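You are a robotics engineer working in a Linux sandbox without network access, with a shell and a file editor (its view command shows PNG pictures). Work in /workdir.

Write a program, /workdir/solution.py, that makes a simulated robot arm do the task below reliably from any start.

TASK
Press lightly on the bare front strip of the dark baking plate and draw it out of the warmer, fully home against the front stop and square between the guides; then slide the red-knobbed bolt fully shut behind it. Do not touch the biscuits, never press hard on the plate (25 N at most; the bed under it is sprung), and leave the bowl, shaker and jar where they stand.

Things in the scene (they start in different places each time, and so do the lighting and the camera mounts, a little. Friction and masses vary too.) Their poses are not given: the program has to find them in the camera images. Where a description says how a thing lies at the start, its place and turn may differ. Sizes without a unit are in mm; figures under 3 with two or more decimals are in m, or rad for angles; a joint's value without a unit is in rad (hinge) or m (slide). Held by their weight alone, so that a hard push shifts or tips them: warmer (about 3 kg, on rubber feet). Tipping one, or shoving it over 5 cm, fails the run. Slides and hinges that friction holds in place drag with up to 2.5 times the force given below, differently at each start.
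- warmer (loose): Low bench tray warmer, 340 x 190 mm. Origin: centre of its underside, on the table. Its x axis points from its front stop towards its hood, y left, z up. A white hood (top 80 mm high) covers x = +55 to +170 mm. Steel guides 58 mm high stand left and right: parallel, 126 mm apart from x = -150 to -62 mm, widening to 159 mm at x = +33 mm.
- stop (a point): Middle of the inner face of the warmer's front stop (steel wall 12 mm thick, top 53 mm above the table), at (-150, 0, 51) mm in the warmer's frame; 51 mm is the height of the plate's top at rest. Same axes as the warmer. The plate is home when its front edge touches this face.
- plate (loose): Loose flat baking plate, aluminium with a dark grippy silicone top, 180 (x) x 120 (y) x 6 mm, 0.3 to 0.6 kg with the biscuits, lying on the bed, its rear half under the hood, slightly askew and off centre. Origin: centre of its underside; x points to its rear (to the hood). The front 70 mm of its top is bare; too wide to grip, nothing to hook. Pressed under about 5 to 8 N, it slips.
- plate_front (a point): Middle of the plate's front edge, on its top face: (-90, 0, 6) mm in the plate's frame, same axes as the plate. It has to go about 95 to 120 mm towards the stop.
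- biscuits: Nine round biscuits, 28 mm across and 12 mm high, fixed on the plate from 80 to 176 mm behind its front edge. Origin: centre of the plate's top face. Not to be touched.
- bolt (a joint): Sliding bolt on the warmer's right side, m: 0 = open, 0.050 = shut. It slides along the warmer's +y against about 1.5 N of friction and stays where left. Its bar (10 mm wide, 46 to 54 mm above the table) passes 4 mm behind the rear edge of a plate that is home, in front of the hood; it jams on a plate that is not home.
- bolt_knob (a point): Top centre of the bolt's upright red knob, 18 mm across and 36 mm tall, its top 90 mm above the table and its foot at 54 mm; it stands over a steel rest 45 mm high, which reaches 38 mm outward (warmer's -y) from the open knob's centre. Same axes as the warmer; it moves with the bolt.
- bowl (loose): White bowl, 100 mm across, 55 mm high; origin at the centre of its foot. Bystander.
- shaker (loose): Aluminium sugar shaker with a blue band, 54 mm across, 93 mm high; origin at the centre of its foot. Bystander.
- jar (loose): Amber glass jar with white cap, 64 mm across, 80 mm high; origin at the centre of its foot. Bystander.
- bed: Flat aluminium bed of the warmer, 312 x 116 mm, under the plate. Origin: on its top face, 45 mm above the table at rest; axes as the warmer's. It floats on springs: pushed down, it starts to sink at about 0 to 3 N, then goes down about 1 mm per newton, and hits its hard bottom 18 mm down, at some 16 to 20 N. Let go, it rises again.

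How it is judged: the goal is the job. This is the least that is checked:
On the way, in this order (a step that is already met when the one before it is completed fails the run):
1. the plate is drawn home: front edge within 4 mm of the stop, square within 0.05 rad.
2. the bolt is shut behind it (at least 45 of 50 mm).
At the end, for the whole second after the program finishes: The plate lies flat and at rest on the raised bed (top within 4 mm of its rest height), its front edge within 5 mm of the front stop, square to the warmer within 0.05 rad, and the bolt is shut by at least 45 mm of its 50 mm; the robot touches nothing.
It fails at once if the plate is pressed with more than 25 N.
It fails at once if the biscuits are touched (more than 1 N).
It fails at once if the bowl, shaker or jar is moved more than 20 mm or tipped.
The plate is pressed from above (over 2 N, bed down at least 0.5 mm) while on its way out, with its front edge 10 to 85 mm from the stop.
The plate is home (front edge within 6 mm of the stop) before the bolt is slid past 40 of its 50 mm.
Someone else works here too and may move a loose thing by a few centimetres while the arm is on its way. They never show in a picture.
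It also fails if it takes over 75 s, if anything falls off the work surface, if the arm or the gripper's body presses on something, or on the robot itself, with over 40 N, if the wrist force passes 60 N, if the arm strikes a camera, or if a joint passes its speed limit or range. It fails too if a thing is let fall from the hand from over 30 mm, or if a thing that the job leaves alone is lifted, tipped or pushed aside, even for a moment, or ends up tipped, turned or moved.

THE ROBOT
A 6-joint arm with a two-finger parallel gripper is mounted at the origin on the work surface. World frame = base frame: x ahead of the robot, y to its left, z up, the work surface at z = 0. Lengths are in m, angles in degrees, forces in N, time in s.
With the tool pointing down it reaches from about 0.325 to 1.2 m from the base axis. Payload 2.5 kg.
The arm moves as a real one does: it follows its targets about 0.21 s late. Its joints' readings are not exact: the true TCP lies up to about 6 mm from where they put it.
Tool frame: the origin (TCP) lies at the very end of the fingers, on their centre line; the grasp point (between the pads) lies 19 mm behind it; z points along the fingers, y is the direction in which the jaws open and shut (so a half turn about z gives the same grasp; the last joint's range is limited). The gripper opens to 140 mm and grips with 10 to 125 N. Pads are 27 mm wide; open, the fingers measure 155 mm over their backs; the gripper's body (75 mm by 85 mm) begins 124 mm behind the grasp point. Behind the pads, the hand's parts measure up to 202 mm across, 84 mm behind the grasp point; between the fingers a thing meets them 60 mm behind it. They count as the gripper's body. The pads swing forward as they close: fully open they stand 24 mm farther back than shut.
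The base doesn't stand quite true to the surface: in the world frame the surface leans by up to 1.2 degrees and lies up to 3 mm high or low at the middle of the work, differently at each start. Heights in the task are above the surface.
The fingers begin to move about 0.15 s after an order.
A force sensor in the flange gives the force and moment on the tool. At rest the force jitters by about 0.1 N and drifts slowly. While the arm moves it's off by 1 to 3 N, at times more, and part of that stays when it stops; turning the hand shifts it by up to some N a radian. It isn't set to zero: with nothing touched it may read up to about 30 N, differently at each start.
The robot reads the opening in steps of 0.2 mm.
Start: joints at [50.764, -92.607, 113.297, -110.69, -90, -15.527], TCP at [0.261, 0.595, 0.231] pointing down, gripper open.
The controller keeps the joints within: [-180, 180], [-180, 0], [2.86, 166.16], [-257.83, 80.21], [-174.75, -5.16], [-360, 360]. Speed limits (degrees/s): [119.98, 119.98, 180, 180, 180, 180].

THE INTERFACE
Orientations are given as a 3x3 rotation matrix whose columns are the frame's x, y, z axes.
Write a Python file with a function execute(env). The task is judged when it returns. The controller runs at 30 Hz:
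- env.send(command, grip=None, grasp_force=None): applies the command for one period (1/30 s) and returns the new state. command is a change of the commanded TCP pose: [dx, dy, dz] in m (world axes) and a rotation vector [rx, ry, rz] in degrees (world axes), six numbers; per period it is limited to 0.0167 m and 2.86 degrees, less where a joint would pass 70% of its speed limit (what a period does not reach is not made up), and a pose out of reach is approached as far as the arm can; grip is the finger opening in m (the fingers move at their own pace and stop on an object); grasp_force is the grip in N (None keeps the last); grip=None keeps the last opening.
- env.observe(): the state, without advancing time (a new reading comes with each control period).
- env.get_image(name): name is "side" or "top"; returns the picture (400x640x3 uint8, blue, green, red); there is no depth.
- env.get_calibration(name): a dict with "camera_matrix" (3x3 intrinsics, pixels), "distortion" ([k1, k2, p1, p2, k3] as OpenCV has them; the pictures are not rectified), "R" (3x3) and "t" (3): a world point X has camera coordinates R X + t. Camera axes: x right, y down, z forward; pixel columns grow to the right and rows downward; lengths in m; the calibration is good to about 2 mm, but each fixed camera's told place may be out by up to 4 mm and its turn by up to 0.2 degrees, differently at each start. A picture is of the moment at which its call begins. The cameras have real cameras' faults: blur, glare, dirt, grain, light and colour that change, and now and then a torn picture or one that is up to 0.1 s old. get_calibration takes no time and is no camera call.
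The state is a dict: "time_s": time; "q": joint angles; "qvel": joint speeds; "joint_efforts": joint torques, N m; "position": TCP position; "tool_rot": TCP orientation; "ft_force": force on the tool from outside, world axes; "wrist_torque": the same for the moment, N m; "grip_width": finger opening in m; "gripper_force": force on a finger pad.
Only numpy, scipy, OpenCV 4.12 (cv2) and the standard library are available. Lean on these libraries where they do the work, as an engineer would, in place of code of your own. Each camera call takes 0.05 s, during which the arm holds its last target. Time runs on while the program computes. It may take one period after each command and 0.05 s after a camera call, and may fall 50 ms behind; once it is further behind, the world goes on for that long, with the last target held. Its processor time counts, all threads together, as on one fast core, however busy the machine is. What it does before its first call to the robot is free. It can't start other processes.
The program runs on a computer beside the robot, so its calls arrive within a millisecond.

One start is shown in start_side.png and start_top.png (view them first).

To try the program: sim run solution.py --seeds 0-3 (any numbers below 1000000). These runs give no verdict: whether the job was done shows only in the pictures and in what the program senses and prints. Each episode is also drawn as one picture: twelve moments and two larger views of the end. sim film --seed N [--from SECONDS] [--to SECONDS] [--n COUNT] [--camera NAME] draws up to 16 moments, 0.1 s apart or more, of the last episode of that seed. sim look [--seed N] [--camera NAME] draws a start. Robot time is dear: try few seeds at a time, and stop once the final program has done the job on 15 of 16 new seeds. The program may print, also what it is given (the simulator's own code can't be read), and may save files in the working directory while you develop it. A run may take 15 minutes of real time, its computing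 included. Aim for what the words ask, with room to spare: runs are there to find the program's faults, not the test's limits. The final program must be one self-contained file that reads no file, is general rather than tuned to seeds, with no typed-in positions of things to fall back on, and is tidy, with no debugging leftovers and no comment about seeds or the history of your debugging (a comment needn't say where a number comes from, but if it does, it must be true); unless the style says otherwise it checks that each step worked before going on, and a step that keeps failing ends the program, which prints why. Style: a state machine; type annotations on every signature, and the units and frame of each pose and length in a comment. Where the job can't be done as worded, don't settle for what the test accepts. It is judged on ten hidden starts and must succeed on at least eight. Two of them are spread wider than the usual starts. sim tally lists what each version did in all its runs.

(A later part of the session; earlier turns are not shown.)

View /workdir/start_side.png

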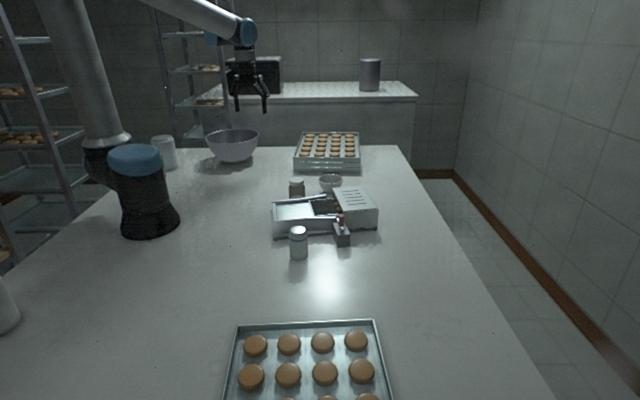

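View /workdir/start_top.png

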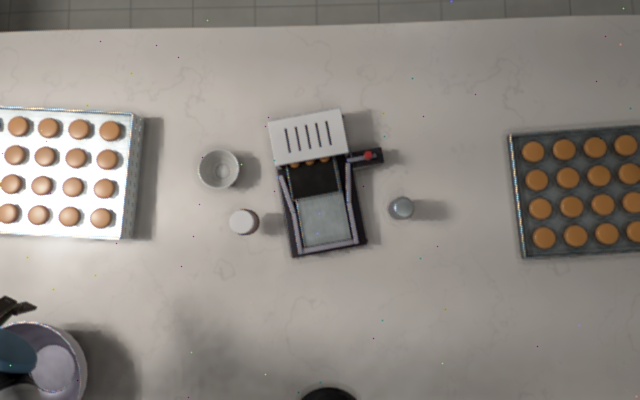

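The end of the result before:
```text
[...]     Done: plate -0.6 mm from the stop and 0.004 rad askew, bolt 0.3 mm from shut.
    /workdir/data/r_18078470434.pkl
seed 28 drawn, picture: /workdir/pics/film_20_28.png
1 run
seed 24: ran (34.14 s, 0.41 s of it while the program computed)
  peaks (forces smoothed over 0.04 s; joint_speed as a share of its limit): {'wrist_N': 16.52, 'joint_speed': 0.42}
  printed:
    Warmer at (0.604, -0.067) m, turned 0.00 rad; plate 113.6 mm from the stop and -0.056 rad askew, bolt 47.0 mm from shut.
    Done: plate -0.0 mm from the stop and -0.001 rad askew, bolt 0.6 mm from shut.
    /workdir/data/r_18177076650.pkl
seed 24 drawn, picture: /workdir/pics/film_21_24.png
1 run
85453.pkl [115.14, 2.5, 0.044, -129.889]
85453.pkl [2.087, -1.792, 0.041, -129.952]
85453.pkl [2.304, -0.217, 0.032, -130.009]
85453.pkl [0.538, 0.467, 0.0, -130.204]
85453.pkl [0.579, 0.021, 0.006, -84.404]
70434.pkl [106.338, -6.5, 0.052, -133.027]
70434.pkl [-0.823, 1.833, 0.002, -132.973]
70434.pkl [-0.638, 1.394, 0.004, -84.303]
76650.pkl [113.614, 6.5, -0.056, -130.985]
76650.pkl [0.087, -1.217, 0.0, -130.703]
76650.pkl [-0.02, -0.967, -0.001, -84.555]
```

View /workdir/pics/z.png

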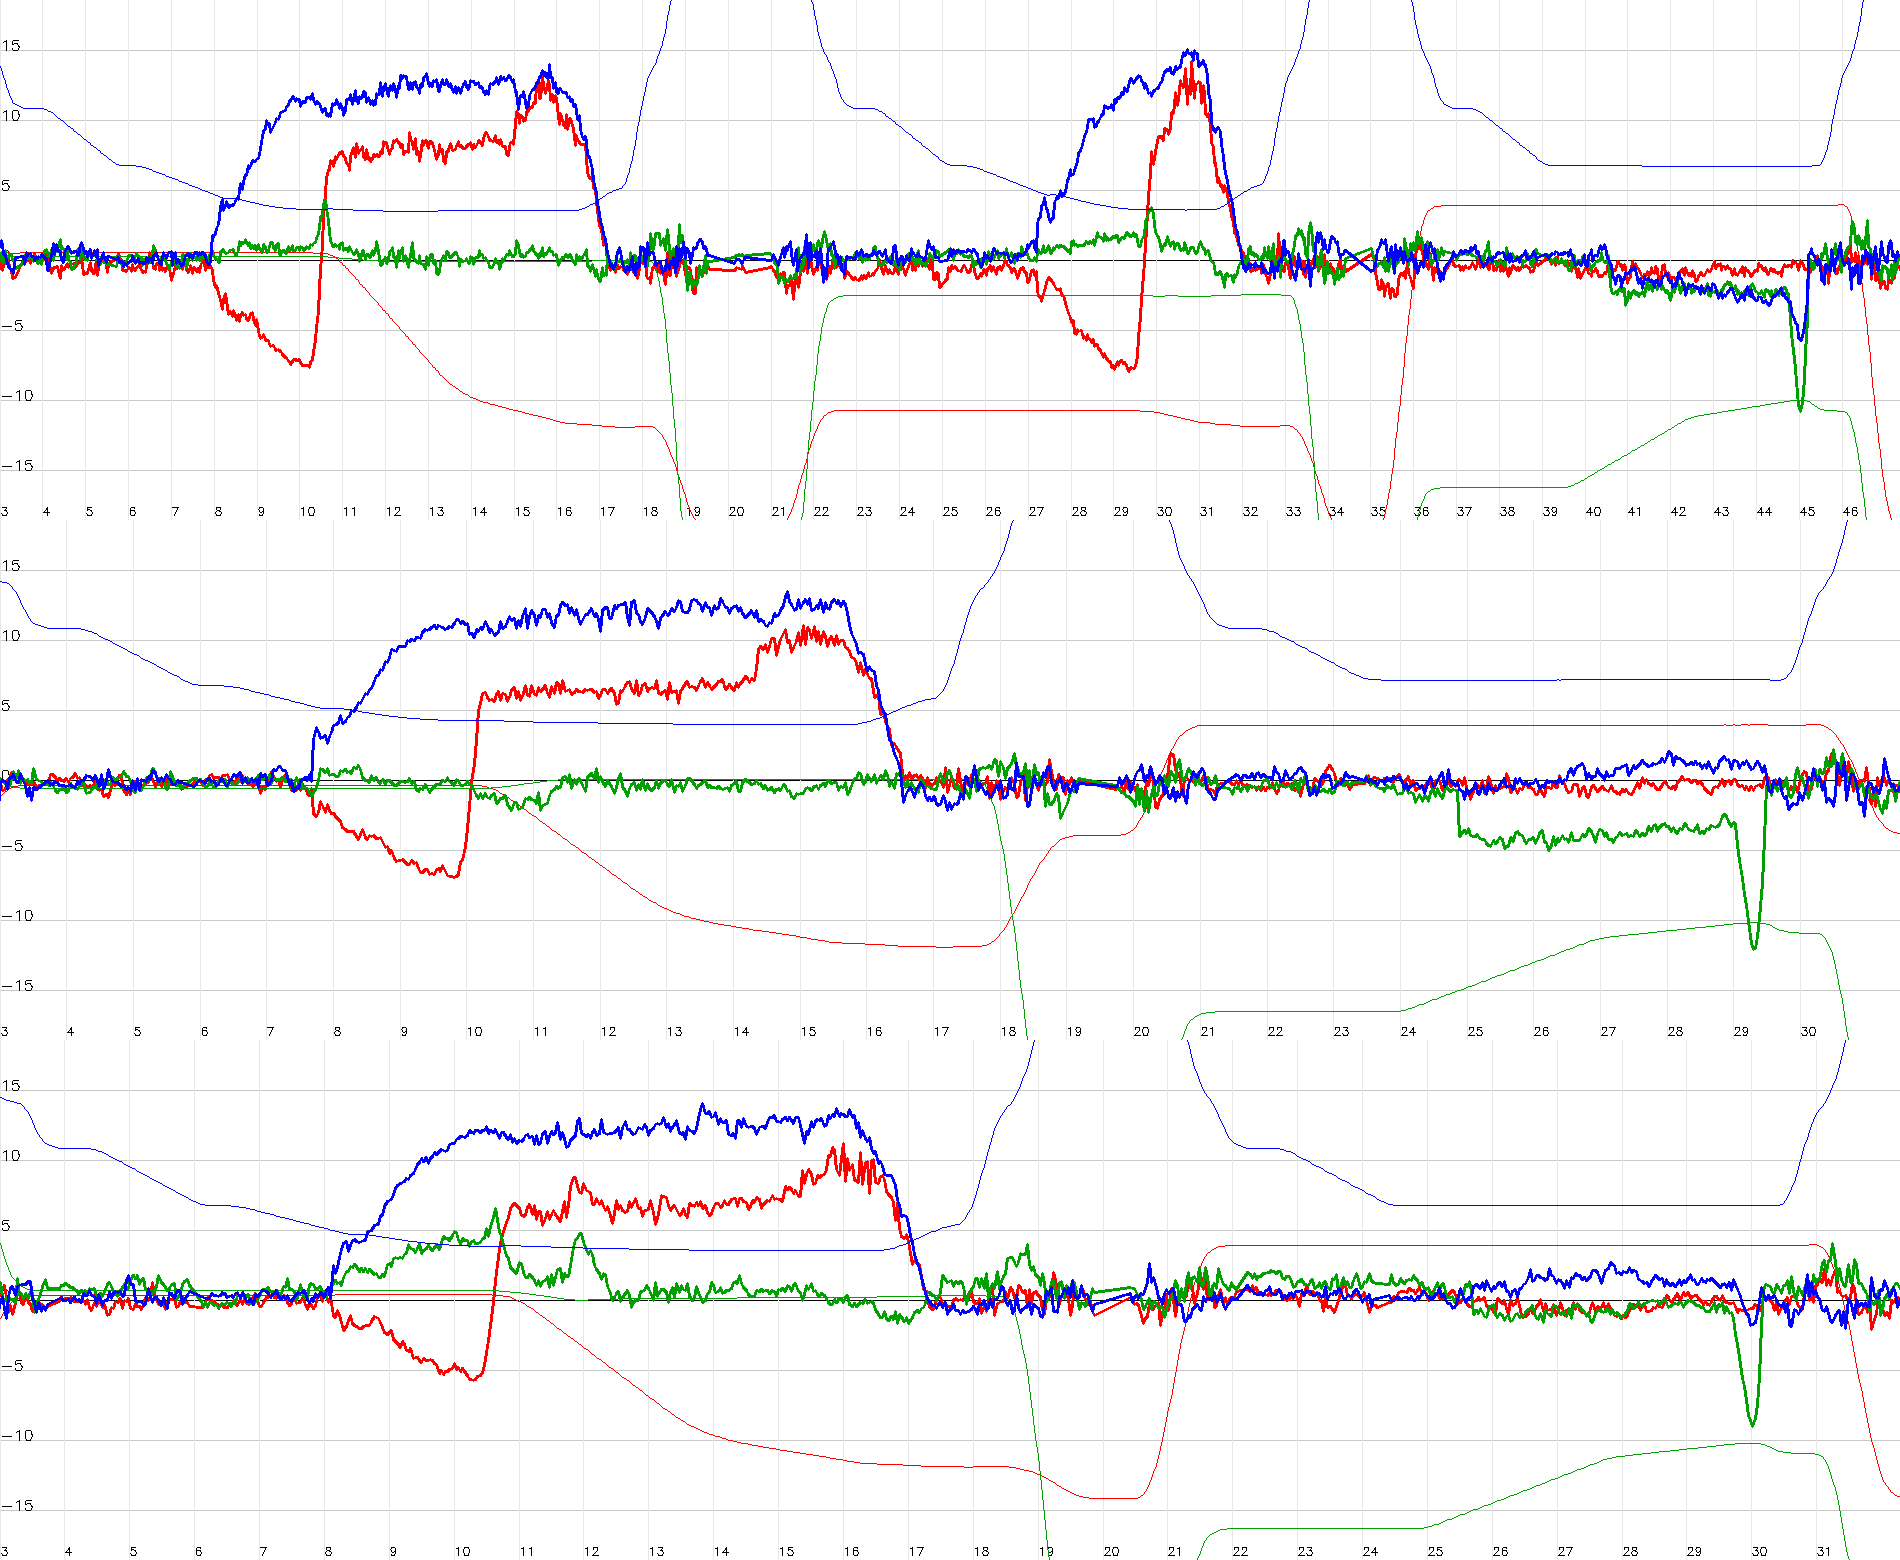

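```bash
cd /workdir; cat solution.py; awk 'length>100{print FILENAME": "FNR}' solution.py
```

```text
"""Draw the baking plate home in the warmer, then shut the bolt behind it.

The shut fingertips press on the plate's bare strip and drag it to the stop; the back of a
finger then pushes the knob. The top camera finds the things and checks each result, the side
camera guards against things being moved while the arm hides them from above, and the wrist
force ends every contact move.

Units are m, rad, N and s. Frames: "world" is the robot's base frame; "warmer" has its origin
under the warmer's centre, x from the stop towards the hood, y left, z up.
"""
from __future__ import annotations

from collections import Counter, deque
from dataclasses import dataclass
from enum import Enum, auto
from typing import Any, Callable

import cv2
import numpy as np
from numpy.typing import ArrayLike, NDArray
from scipy.ndimage import gaussian_filter1d, map_coordinates
from scipy.optimize import minimize
from scipy.spatial.transform import Rotation
from scipy.special import erf

Array = NDArray[Any]

# The warmer's build (m, warmer frame).
HOOD_TOP_Z = 0.080
SLOTS_X = 0.111             # centre of the hood's five dark slots
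SLOT_PITCH = 0.025
SLOT_LENGTH = 0.060
SLOT_WIDTH = 0.004
GUIDE_TOP_Z = 0.058
GUIDE_Y = 0.068             # centre line of a guide's parallel part
GUIDE_WIDTH = 0.010
STOP_X = -0.150             # inner face
PLATE_TOP_Z = 0.051
PLATE_HALF_WIDTH = 0.060
PLATE_RIM = 0.004           # bright aluminium border round the dark silicone
BISCUITS_INSET = 0.128      # from the plate's front edge to the middle biscuit
BISCUIT_PITCH = (0.034, 0.037)  # along x and y
BISCUIT_WIDTH = 0.028
BISCUIT_Z = 0.059           # height at which a biscuit's outline is located
KNOB_X = 0.039
KNOB_MID_Z = 0.080          # height at which the knob's red patch is located
KNOB_RADIUS = 0.009
KNOB_SHUT_Y = -0.084

# Fingertip placement (m, warmer frame unless noted).
FINGER_THICKNESS = 0.0075   # from the TCP to the back of a shut finger
PARK_OFFSET = (-0.14, -0.35, 0.31)  # from the warmer's origin, world axes; clear of both views
TRAVEL_Z = 0.140            # above the warmer and the bystanders
HOVER_Z = 0.108             # just above the hood and the knob
PRESS_INSET = 0.040         # behind the plate's front edge
CENTRING_RUN = 0.035        # first part of the draw, which steers onto the centre line
OVERDRAW = 0.009            # travel beyond the stop; the fingers slide and seat the plate
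PUSH_ABOVE_PLATE = 0.019    # fingertip height on the knob, over the plate's top
PUSH_RUN_UP = 0.016         # gap left between finger and knob on the way down

# Forces (N).
TOUCH_FORCE = 3.0
OBSTACLE_FORCE = 5.0
PRESS_FORCES = (12.5, 13.5, 14.5)   # for the first and for later draws
PRESS_LIMIT = 19.0
BOLT_END_FORCE = 8.0
GRIP_FORCE = 60.0

# What counts as done, as seen from above.
NEARLY_HOME = 0.020         # m
HOME_GAP = 0.003            # m
HOME_SKEW = 0.025           # rad
SHUT_SHORTFALL = 0.003      # m

BED_STIFFNESS = 1000.0      # N/m
SIDEWAYS_YIELD = 0.0008     # m/s per N
PERIOD = 1.0 / 30.0         # s
ARM_LAG = 0.21              # s
TIME_LIMIT = 75.0           # s
MAX_FAILURES = 3            # of any one step
UP = np.array([0.0, 0.0, 1.0])


class StepFailed(Exception):
    """A step did not have the effect it should have had."""


# ---------------------------------------------------------------------------- perception

@dataclass(frozen=True)
class Frame:
    """A level frame on the table: origin x, y (m) and yaw (rad) in the world frame."""
    x: float
    y: float
    yaw: float

    @property
    def axes(self) -> Array:
        """3x3 matrix whose columns are this frame's axes in the world frame."""
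        c, s = np.cos(self.yaw), np.sin(self.yaw)
        return np.array([[c, -s, 0.0], [s, c, 0.0], [0.0, 0.0, 1.0]])

    def to_world(self, points: ArrayLike) -> Array:
        """Points (..., 3) in m, from this frame to the world frame."""
        return np.asarray(points) @ self.axes.T + [self.x, self.y, 0.0]

    def to_local(self, points: ArrayLike) -> Array:
        """Points (..., 3) in m, from the world frame to this frame."""
        return (np.asarray(points) - [self.x, self.y, 0.0]) @ self.axes


@dataclass(frozen=True)
class Scene:
    """What one look from above has found."""
    warmer: Frame
    plate_x: float          # middle of the plate's front edge (m, warmer frame)
    plate_y: float
    plate_yaw: float        # rad, warmer frame
    knob_y: float           # m, warmer frame

    @property
    def gap(self) -> float:
        """Distance (m) from the plate's front edge to the stop."""
        return self.plate_x - STOP_X

    @property
    def plate_is_home(self) -> bool:
        return self.gap < HOME_GAP and abs(self.plate_yaw) < HOME_SKEW

    @property
    def bolt_shortfall(self) -> float:
        """Distance (m) that the bolt still has to slide."""
        return KNOB_SHUT_Y - self.knob_y

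    def __str__(self) -> str:
        return (f"plate {self.gap * 1000:.1f} mm from the stop and {self.plate_yaw:.3f} rad askew, "
                f"bolt {self.bolt_shortfall * 1000:.1f} mm from shut")

    def matches(self, other: Scene) -> bool:
        """Whether the plate's front edge and the knob lie where they lie in the other scene."""
        mine, theirs = (s.warmer.to_world([[s.plate_x, s.plate_y, 0.0], [KNOB_X, s.knob_y, 0.0]])
                        for s in (self, other))
        return bool(np.abs(mine - theirs).max() < 0.003)


class Camera:
    """One fixed, calibrated camera."""

    def __init__(self, env: Any, name: str) -> None:
        self.env, self.name = env, name
        self.calibration = {k: np.asarray(v, float) for k, v in env.get_calibration(name).items()}

    def capture(self, frames: int = 5) -> Array:
        """Median of several pictures, which removes grain and torn frames."""
        stack = np.stack([self.env.get_image(self.name) for _ in range(frames)])
        return np.sort(stack, axis=0)[frames // 2].astype(np.float32)

    def project(self, points: Array) -> Array:
        """Pixels (..., 2) of points (..., 3) given in m in the world frame."""
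        c = self.calibration
        pixels, _ = cv2.projectPoints(points.reshape(-1, 3), cv2.Rodrigues(c["R"])[0], c["t"],
                                      c["camera_matrix"], c["distortion"])
        return pixels.reshape(*points.shape[:-1], 2).astype(np.float32)

    def rectify(self, image: Array, frame: Frame, xs: Array, ys: Array, z: float) -> Array:
        """The image on the even, level grid xs (rows) by ys (columns) at height z (m, in frame)."""
        c, axes = self.calibration, frame.axes
        grid_to_camera = np.column_stack([
            c["R"] @ axes[:, 1] * (ys[1] - ys[0]), c["R"] @ axes[:, 0] * (xs[1] - xs[0]),
            c["R"] @ frame.to_world([xs[0], ys[0], z]) + c["t"]])
        maps = cv2.initUndistortRectifyMap(
            c["camera_matrix"], c["distortion"], np.linalg.inv(grid_to_camera), np.eye(3),
            (len(ys), len(xs)), cv2.CV_32FC1)
        return cv2.remap(image, *maps, cv2.INTER_CUBIC, borderMode=cv2.BORDER_REPLICATE)


def band(offset: Array, width: float) -> Array:
    """Profile of a stripe of this width (m) at offsets (m) from its middle, with camera blur."""
    blur = 0.0025
    return 0.5 * (erf((offset + width / 2) / blur) - erf((offset - width / 2) / blur))


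def correlation(a: Array, b: Array) -> float:
    """Normalised correlation of two patches of one size."""
    return float(cv2.matchTemplate(a.astype(np.float32), b.astype(np.float32),
                                   cv2.TM_CCOEFF_NORMED)[0, 0])


def best_pose(score: Callable[[Array], float], start: Array, spread: float) -> Array:
    """The pose [x (m), y (m), yaw (rad)] that scores highest, some spread (m) around start."""
    simplex = start + np.vstack([np.zeros(3), spread * np.diag([1.0, 1.0, 10.0])])
    return minimize(lambda pose: -score(pose), start, method="Nelder-Mead",
                    options={"initial_simplex": simplex, "xatol": 2e-4, "fatol": 1e-3}).x


def find_warmer(camera: Camera, gray: Array) -> Frame:
    """Search the table for the hood's slots, then refine on the slots and both guides."""
    step = 0.0025           # m per rectified pixel
    slot_xs = SLOTS_X + step * np.arange(-17, 18)
    slot_ys = step * np.arange(-30, 31)
    slots = -np.outer(band(slot_xs - SLOTS_X, SLOT_LENGTH),
                      sum(band(slot_ys - k * SLOT_PITCH, SLOT_WIDTH) for k in range(-2, 3)))

    # Dividing by the closing keeps thin dark lines and removes uneven light.
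    lines = (gray + 5) / (cv2.morphologyEx(gray, cv2.MORPH_CLOSE, np.ones((7, 7))) + 5)

    # The table within the arm's reach (m, world frame), turned to each trial yaw.
    xs, ys = np.arange(0.2, 1.2, step), np.arange(-0.5, 0.5, step)
    table = camera.rectify(lines, Frame(0.0, 0.0, 0.0), xs, ys, HOOD_TOP_Z)
    best_score, start = -1.0, np.zeros(3)
    for degrees in range(-60, 61, 4):
        turn = cv2.getRotationMatrix2D((len(ys) / 2, len(xs) / 2), -degrees, 1.0)
        turned = cv2.warpAffine(table, turn, table.shape[::-1], borderMode=cv2.BORDER_REFLECT)
        match = cv2.matchTemplate(turned, slots.astype(np.float32), cv2.TM_CCOEFF_NORMED)
        _, score, _, (column, row) = cv2.minMaxLoc(match)
        column, row = cv2.invertAffineTransform(turn) @ [
            column - slot_ys[0] / step, row - slot_xs[0] / step, 1.0]
        if score > best_score:
            best_score = score
            start = np.array([xs[0] + row * step, ys[0] + column * step, np.radians(degrees)])

    guide_xs = np.linspace(-0.145, -0.070, 12)
    across = np.linspace(-0.004, 0.010, 8)      # outward from a guide's centre line
    guide = np.tile(band(across, GUIDE_WIDTH), (len(guide_xs), 1))

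    def scores(pose: Array) -> tuple[float, float]:
        """Match of the slots and of the guides for a world pose [x (m), y (m), yaw (rad)]."""
        frame = Frame(*pose)
        sides = [camera.rectify(gray, frame, guide_xs, side * (GUIDE_Y + across), GUIDE_TOP_Z)
                 for side in (1, -1)]
        return (correlation(camera.rectify(lines, frame, slot_xs, slot_ys, HOOD_TOP_Z), slots),
                correlation(sides[0] + sides[1], guide))

    pose = best_pose(lambda p: scores(p)[0], start, 0.001)
    pose = best_pose(lambda p: np.dot(scores(p), [1.0, 0.3]), pose, 0.001)
    slot_score, guide_score = scores(pose)
    if slot_score < 0.75 or guide_score < 0.3:
        raise StepFailed(f"warmer not recognised (slots {slot_score:.2f}, guides {guide_score:.2f})")
    return Frame(*pose)


def find_plate(camera: Camera, gray: Array, warmer: Frame) -> tuple[float, float, float]:
    """Middle of the plate's front edge: x, y (m) and yaw (rad) in the warmer frame."""
    step = 0.001            # m per rectified pixel
    xs, ys = np.arange(-0.175, 0.060, step), np.arange(-0.085, 0.085, step)
    view = camera.rectify(gray, warmer, xs, ys, PLATE_TOP_Z)
    gradients = [gaussian_filter1d(view, 1.0, axis=axis, order=1) for axis in (0, 1)]

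    def rise(axis: int, x: Array, y: Array) -> Array:
        """Mean brightening along a warmer axis over lines of points x, y (m; last array axis)."""
        rows, columns = np.broadcast_arrays((x - xs[0]) / step, (y - ys[0]) / step)
        return map_coordinates(gradients[axis], [rows, columns], order=3).mean(axis=-1)

    # The bare strip begins with a sharp drop in brightness and then stays dark.
    across = np.arange(-0.044, 0.045, 2 * step)
    profile = np.log(np.median(view[:, np.abs(ys) < 0.040], axis=1).clip(0.0) + 15.0)
    short, long = 8, 55     # rectified pixels
    rows = range(2 * short, len(xs) - long)
    drops = [profile[r - short:r].mean() - max(profile[r:r + n].mean() for n in (short, long))
             for r in rows]
    if max(drops) < 0.12:
        raise StepFailed("the plate's front edge is not visible")
    rough = xs[rows[np.argmax(drops)]]

    # Its front edge is the line along which the picture darkens most.
    fronts, yaws = rough + np.arange(-0.005, 0.005, step / 4), np.arange(-0.2, 0.2, 0.004)
    darkening = -rise(0, fronts[:, None, None] - yaws[:, None] * across, across)
    i, j = np.unravel_index(np.argmax(darkening), darkening.shape)
    front, yaw = fronts[i], yaws[j]

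    # The two side rims fix its offset.
    behind, offsets = np.arange(0.008, 0.055, 2 * step), np.arange(-0.018, 0.018, step / 2)
    centre_lines = offsets[:, None] + yaw * behind
    rims = [side * rise(1, front + behind, centre_lines + side * (PLATE_HALF_WIDTH - PLATE_RIM))
            for side in (1, -1)]
    offset = offsets[np.argmax(np.min(rims, axis=0))]
    return float(front - yaw * offset - PLATE_RIM), float(offset), float(yaw)


def refine_plate(camera: Camera, image: Array, warmer: Frame,
                 plate: tuple[float, float, float]) -> tuple[float, float, float]:
    """Improve find_plate's x, y (m) and yaw (rad, warmer frame) on the nine biscuits.

    Near home the front edge merges with the stop, but all the biscuits are in view.
    """
    blue, _, red = cv2.split(image)
    orange = (red - blue) / (red + blue + 60.0)
    xs, ys = np.arange(-0.052, 0.0521, 0.002), np.arange(-0.054, 0.0541, 0.002)
    biscuits = sum(band(np.hypot(xs[:, None] - i * BISCUIT_PITCH[0], ys - j * BISCUIT_PITCH[1]),
                        BISCUIT_WIDTH) for i in (-1, 0, 1) for j in (-1, 0, 1))

    def score(pose: Array) -> float:
        """Match for the middle biscuit at [x (m), y (m), yaw (rad)] in the warmer frame."""
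        frame = Frame(*warmer.to_world([pose[0], pose[1], 0.0])[:2], warmer.yaw + pose[2])
        return correlation(camera.rectify(orange, frame, xs, ys, BISCUIT_Z), biscuits)

    pose = best_pose(score, np.array([plate[0] + BISCUITS_INSET, 0.0, 0.0]), 0.004)
    if score(pose) < 0.6:
        raise StepFailed("the biscuits are not recognised")
    x, y, _ = Frame(*pose).to_world([-BISCUITS_INSET, 0.0, 0.0])
    return float(x), float(y), float(pose[2])


def find_knob(camera: Camera, image: Array, warmer: Frame) -> float:
    """The knob's place along its slide: y (m, warmer frame)."""
    xs, ys = KNOB_X + np.arange(-0.016, 0.016, 0.001), np.arange(-0.155, -0.058, 0.001)
    blue, green, red = cv2.split(camera.rectify(image, warmer, xs, ys, KNOB_MID_Z))
    redness = cv2.GaussianBlur(red - 2 * green + blue, (0, 0), 1.5)
    redness -= np.median(redness)
    count, _, stats, centres = cv2.connectedComponentsWithStats(
        (redness > max(0.5 * redness.max(), 15.0)).astype(np.uint8))
    if count < 2 or stats[1:, cv2.CC_STAT_AREA].max() < 80:
        raise StepFailed("the red knob is not visible")
    column = centres[1 + np.argmax(stats[1:, cv2.CC_STAT_AREA]), 0]
    return float(np.interp(column, np.arange(len(ys)), ys))


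def find_scene(camera: Camera, image: Array) -> Scene:
    """Warmer, plate and knob from one picture of the top camera."""
    gray = cv2.cvtColor(image, cv2.COLOR_BGR2GRAY)
    warmer = find_warmer(camera, gray)
    plate = find_plate(camera, gray, warmer)
    if plate[0] < STOP_X + NEARLY_HOME:
        plate = refine_plate(camera, image, warmer, plate)
    return Scene(warmer, *plate, find_knob(camera, image, warmer))


def has_moved(camera: Camera, before: Array, now: Array, scene: Scene) -> bool:
    """Whether the warmer or the plate has shifted between two pictures of the side camera."""
    landmarks = [                           # m, warmer frame
        (SLOTS_X + 0.015, 0.0, HOOD_TOP_Z), (0.165, -0.090, 0.050), (KNOB_X, -0.165, 0.030),
        (STOP_X, -GUIDE_Y, 0.040), (scene.plate_x - 0.010, scene.plate_y, PLATE_TOP_Z)]
    half, reach = 10, 22                    # pixels: half a patch, and the search radius
    before, now = (cv2.GaussianBlur(image, (0, 0), 0.8) for image in (before, now))
    confirmed = 0
    for pixel in camera.project(scene.warmer.to_world(landmarks)).round().tolist():
        patch = cv2.getRectSubPix(before, (2 * half + 1,) * 2, pixel)
        window = cv2.getRectSubPix(now, (2 * (half + reach) + 1,) * 2, pixel)
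        match = cv2.matchTemplate(window, patch, cv2.TM_CCOEFF_NORMED)
        in_place = match[reach - 1:reach + 2, reach - 1:reach + 2].max()
        if match.max() > max(0.85, in_place + 0.06):
            return True
        confirmed += in_place > 0.8
    return confirmed < 2


# ---------------------------------------------------------------------------- motion

class Arm:
    """Keeps the commanded TCP pose and a short history of the wrist force."""

    def __init__(self, env: Any) -> None:
        self.env = env
        self.state = env.observe()
        self.target = np.array(self.state["position"], float)           # m, world frame
        self.rotation = Rotation.from_matrix(self.state["tool_rot"])    # world frame
        self.forces: deque[Array] = deque([np.array(self.state["ft_force"])], maxlen=6)
        self.bias = self.forces[0]                                      # N, world frame

    @property
    def position(self) -> Array:
        """Measured TCP position (m, world frame)."""
        return np.array(self.state["position"])

    @property
    def force(self) -> Array:
        """Force on the tool (N, world frame) since the last tare, lightly smoothed."""
        return np.mean(list(self.forces)[-2:], axis=0) - self.bias

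    def step(self, target: Array, rotation: Rotation | None = None) -> None:
        """Command a TCP position (m) and orientation in the world frame for one period."""
        rotation = self.rotation if rotation is None else rotation
        turn = (rotation * self.rotation.inv()).as_rotvec(degrees=True)
        self.state = self.env.send(np.r_[target - self.target, turn],
                                   grip=0.0, grasp_force=GRIP_FORCE)
        self.target, self.rotation = np.array(target), rotation
        self.forces.append(np.array(self.state["ft_force"]))

    def hold(self, seconds: float) -> None:
        """Keep the commanded pose."""
        for _ in range(round(seconds / PERIOD)):
            self.step(self.target)

    def tare(self) -> None:
        """Come to rest and take the present force as zero."""
        self.hold(0.4)
        self.bias = np.mean(self.forces, axis=0)

    def move(self, goal: Array, speed: float, rotation: Rotation | None = None) -> None:
        """Smooth straight move to goal (m, world frame) at a peak speed in m/s."""
        start, start_rotation = self.target, self.rotation
        turn = np.zeros(3) if rotation is None else (rotation * start_rotation.inv()).as_rotvec()
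        seconds = np.pi / 2 * max(np.linalg.norm(goal - start) / speed, np.linalg.norm(turn), 0.2)
        for phase in np.linspace(0.0, np.pi, int(seconds / PERIOD) + 2)[1:]:
            share = (1 - np.cos(phase)) / 2
            self.step(start + share * (goal - start),
                      Rotation.from_rotvec(share * turn) * start_rotation)

    def probe(self, direction: Array, distance: float, speed: float, limit: float) -> bool:
        """Move up to distance (m) along a world unit vector at speed (m/s).

        Stops where it is and returns True once a force over limit (N) opposes the move.
        """
        for _ in range(round(distance / (speed * PERIOD))):
            self.step(self.target + direction * speed * PERIOD)
            if -self.force @ direction > limit:
                self.step(self.target - direction * min(speed * ARM_LAG, 0.015))
                return True
        return False


def hand_down(warmer: Frame) -> Rotation:
    """Tool orientation (world frame): pointing down, jaws along the warmer's y."""
    return Rotation.from_matrix(warmer.axes @ np.diag([1.0, -1.0, -1.0]))


# ---------------------------------------------------------------------------- state machine

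class State(Enum):
    LOCATE = auto()
    REACH_PLATE = auto()
    PRESS = auto()
    DRAW = auto()
    CHECK_PLATE = auto()
    REACH_KNOB = auto()
    PUSH_BOLT = auto()
    CHECK_BOLT = auto()
    DONE = auto()


# Time (s) from the start of a step until the hand is parked again.
TIME_NEEDED = {State.REACH_PLATE: 23.0, State.REACH_KNOB: 16.0}


class Job:
    """The task as a state machine: each handler does one step and names the next.

    A step that fails raises StepFailed; the arm then parks and the scene is located afresh.
    """

    scene: Scene            # the latest look from above
    side_view: Array        # the side camera's picture of that scene

    def __init__(self, env: Any) -> None:
        self.arm = Arm(env)
        self.top, self.side = Camera(env, "top"), Camera(env, "side")
        self.park_position = self.arm.target    # m, world frame
        self.plate_z = PLATE_TOP_Z              # TCP height at the plate's top (m, world frame)
        self.draws = 0
        self.bolt_jammed = False
        self.side_alarm = False                 # the side camera has just reported a move
        self.trust_side = True
        self.handlers: dict[State, Callable[[], State]] = {
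            State.LOCATE: self.locate, State.REACH_PLATE: self.reach_plate,
            State.PRESS: self.press, State.DRAW: self.draw, State.CHECK_PLATE: self.check_plate,
            State.REACH_KNOB: self.reach_knob, State.PUSH_BOLT: self.push_bolt,
            State.CHECK_BOLT: self.check_bolt}

    def run(self) -> None:
        """Step through the states until the job is done or has to be given up."""
        state = State.LOCATE
        failures: Counter[State] = Counter()
        while state is not State.DONE:
            if self.arm.state["time_s"] + TIME_NEEDED.get(state, 0.0) > TIME_LIMIT:
                print(f"Giving up: too little time is left for {state.name}.")
                return
            try:
                state = self.handlers[state]()
            except StepFailed as error:
                print(f"{state.name} failed: {error}.")
                self.park()
                failures[state] += 1
                if failures[state] >= MAX_FAILURES:
                    print(f"Giving up: {state.name} keeps failing.")
                    return
                state = State.LOCATE
        print(f"Done: {self.scene}.")

    def park(self) -> None:
        """Lift the hand and take it out of the cameras' way."""
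        arm = self.arm
        if np.linalg.norm(arm.target - self.park_position) > 0.001:
            arm.move(np.r_[arm.target[:2], max(arm.target[2], TRAVEL_Z)], 0.2)
            arm.move(self.park_position, 0.5)
        arm.hold(0.3)

    def look(self) -> Scene:
        """Measure the scene, with the hand parked."""
        self.side_view = self.side.capture(3)
        self.scene = find_scene(self.top, self.top.capture(5))
        return self.scene

    def check_unmoved(self) -> None:
        """Fail if the side camera shows that things have been moved since the last look."""
        if self.trust_side and has_moved(self.side, self.side_view, self.side.capture(3),
                                         self.scene):
            self.side_alarm = True
            raise StepFailed("something seems to have been moved")

    def hover(self, x: float, y: float) -> None:
        """Bring the fingertips just above the point x, y (m, warmer frame)."""
        arm, warmer = self.arm, self.scene.warmer
        self.park_position = np.array([warmer.x, warmer.y, 0.0]) + PARK_OFFSET
        arm.move(warmer.to_world([x, y, TRAVEL_Z]), 0.45, hand_down(warmer))
        arm.move(warmer.to_world([x, y, HOVER_Z]), 0.15)
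        arm.hold(0.2)
        if np.linalg.norm(arm.position - arm.target) > 0.005:
            raise StepFailed("the arm did not reach its target")
        self.check_unmoved()

    def lower_to(self, z: float) -> None:
        """Lower the fingertips through free space to the height z (m, world frame)."""
        arm = self.arm
        arm.tare()
        if arm.probe(-UP, arm.target[2] - z, 0.025, OBSTACLE_FORCE):
            raise StepFailed("the fingers met an obstacle on the way down")
        self.check_unmoved()
        arm.tare()

    def locate(self) -> State:
        """Look, and choose the step that is due."""
        earlier = self.scene if self.side_alarm else None
        scene = self.look()
        # A false alarm, such as from the arm's shadow, would only repeat on the next approach.
        self.trust_side = earlier is None or not scene.matches(earlier)
        self.side_alarm = False
        print(f"Warmer at ({scene.warmer.x:.3f}, {scene.warmer.y:.3f}) m, "
              f"turned {scene.warmer.yaw:.2f} rad; {scene}.")
        if self.draws == 0 or self.bolt_jammed or not scene.plate_is_home:
            return State.REACH_PLATE
        return State.REACH_KNOB

    def reach_plate(self) -> State:
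        """Bring the fingertips close above the bare strip."""
        scene = self.scene
        y = scene.plate_y       # m, warmer frame
        if scene.gap < NEARLY_HOME:
            # With no room left to steer, pull on the side of the corner that lags.
            y -= np.clip(0.8 * scene.plate_yaw, -0.030, 0.030)
        self.hover(scene.plate_x + PRESS_INSET, y)
        self.lower_to(PLATE_TOP_Z + 0.016)
        return State.PRESS

    @property
    def press_force(self) -> float:
        """Force (N) to hold on the plate in the present draw."""
        return PRESS_FORCES[min(self.draws, len(PRESS_FORCES) - 1)]

    def press_speed(self) -> float:
        """Upward speed (m/s) that brings the force on the plate towards the wanted one."""
        force = self.arm.force[2]
        if force > PRESS_LIMIT:
            raise StepFailed(f"the force on the plate rose to {force:.0f} N")
        return float(np.clip(1.2 * (force - self.press_force) / BED_STIFFNESS, -0.008, 0.008))

    def press(self) -> State:
        """Feel for the plate and sink it on its springs."""
        arm = self.arm
        if not arm.probe(-UP, 0.032, 0.012, TOUCH_FORCE):
            raise StepFailed("the fingers did not find the plate")
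        touch_z = arm.position[2]
        for _ in range(round(2.0 / PERIOD)):
            arm.step(arm.target + UP * self.press_speed() * PERIOD)
        if touch_z - arm.position[2] < 0.003 or arm.force[2] < self.press_force - 3.0:
            raise StepFailed("what the fingers press on does not yield like the sprung bed")
        self.plate_z = touch_z + 0.001
        return State.DRAW

    def draw(self) -> State:
        """Drag the plate between the guides and against the stop, then let it rise."""
        arm, scene = self.arm, self.scene
        axes = scene.warmer.axes
        travelled = 0.0         # m
        while travelled < scene.gap + OVERDRAW:
            to_stop = scene.gap - travelled
            speed = min(0.006 + 3.0 * travelled, 0.035, 0.008 + 1.2 * max(to_stop - 0.005, 0.0))
            if travelled < CENTRING_RUN < scene.gap:
                sideways = -scene.plate_y / CENTRING_RUN * speed
            else:
                # Yielding keeps the plate off the guides and lets it pivot at the stop.
                force = arm.force @ axes[:, 1]
                sideways = SIDEWAYS_YIELD * (force - np.clip(force, -0.5, 0.5))
            arm.step(arm.target + axes @ [-speed, sideways, self.press_speed()] * PERIOD)
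            travelled += speed * PERIOD
        arm.hold(0.2)
        arm.move(np.r_[arm.target[:2], self.plate_z + 0.006], 0.025)
        self.draws += 1
        self.bolt_jammed = False
        return State.CHECK_PLATE

    def check_plate(self) -> State:
        """Confirm from above that the plate is home and square."""
        self.park()
        self.trust_side = True
        scene = self.look()
        if not scene.plate_is_home:
            raise StepFailed(f"the plate is not home ({scene})")
        return State.REACH_KNOB

    def reach_knob(self) -> State:
        """Lower the fingertips on the outer side of the knob."""
        self.hover(KNOB_X, self.scene.knob_y - KNOB_RADIUS - FINGER_THICKNESS - PUSH_RUN_UP)
        self.lower_to(self.plate_z + PUSH_ABOVE_PLATE)
        return State.PUSH_BOLT

    def push_bolt(self) -> State:
        """Push the knob until the bolt meets its end, slowly over the last stretch."""
        arm, along = self.arm, self.scene.warmer.axes[:, 1]
        margin = 0.012      # m, either side of the expected end
        fast_run = max(PUSH_RUN_UP + self.scene.bolt_shortfall - margin, 0.0)
        stopped = (arm.probe(along, fast_run, 0.018, BOLT_END_FORCE)
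                   or arm.probe(along, 2 * margin, 0.005, BOLT_END_FORCE))
        arm.move(arm.target - along * 0.008, 0.05)
        if not stopped:
            raise StepFailed("the bolt's end stop was not felt")
        return State.CHECK_BOLT

    def check_bolt(self) -> State:
        """Confirm from above that the bolt is shut and the plate still home."""
        self.park()
        scene = self.look()
        if scene.bolt_shortfall > SHUT_SHORTFALL:
            # The bar meets the side of a plate that is not home long before its end.
            self.bolt_jammed = scene.bolt_shortfall > 0.007
            raise StepFailed(f"the bolt is not shut ({scene})")
        if not scene.plate_is_home:
            raise StepFailed(f"the plate is no longer home ({scene})")
        return State.DONE


def execute(env: Any) -> None:
    """Entry point."""
    Job(env).run()
solution.py: 238
```

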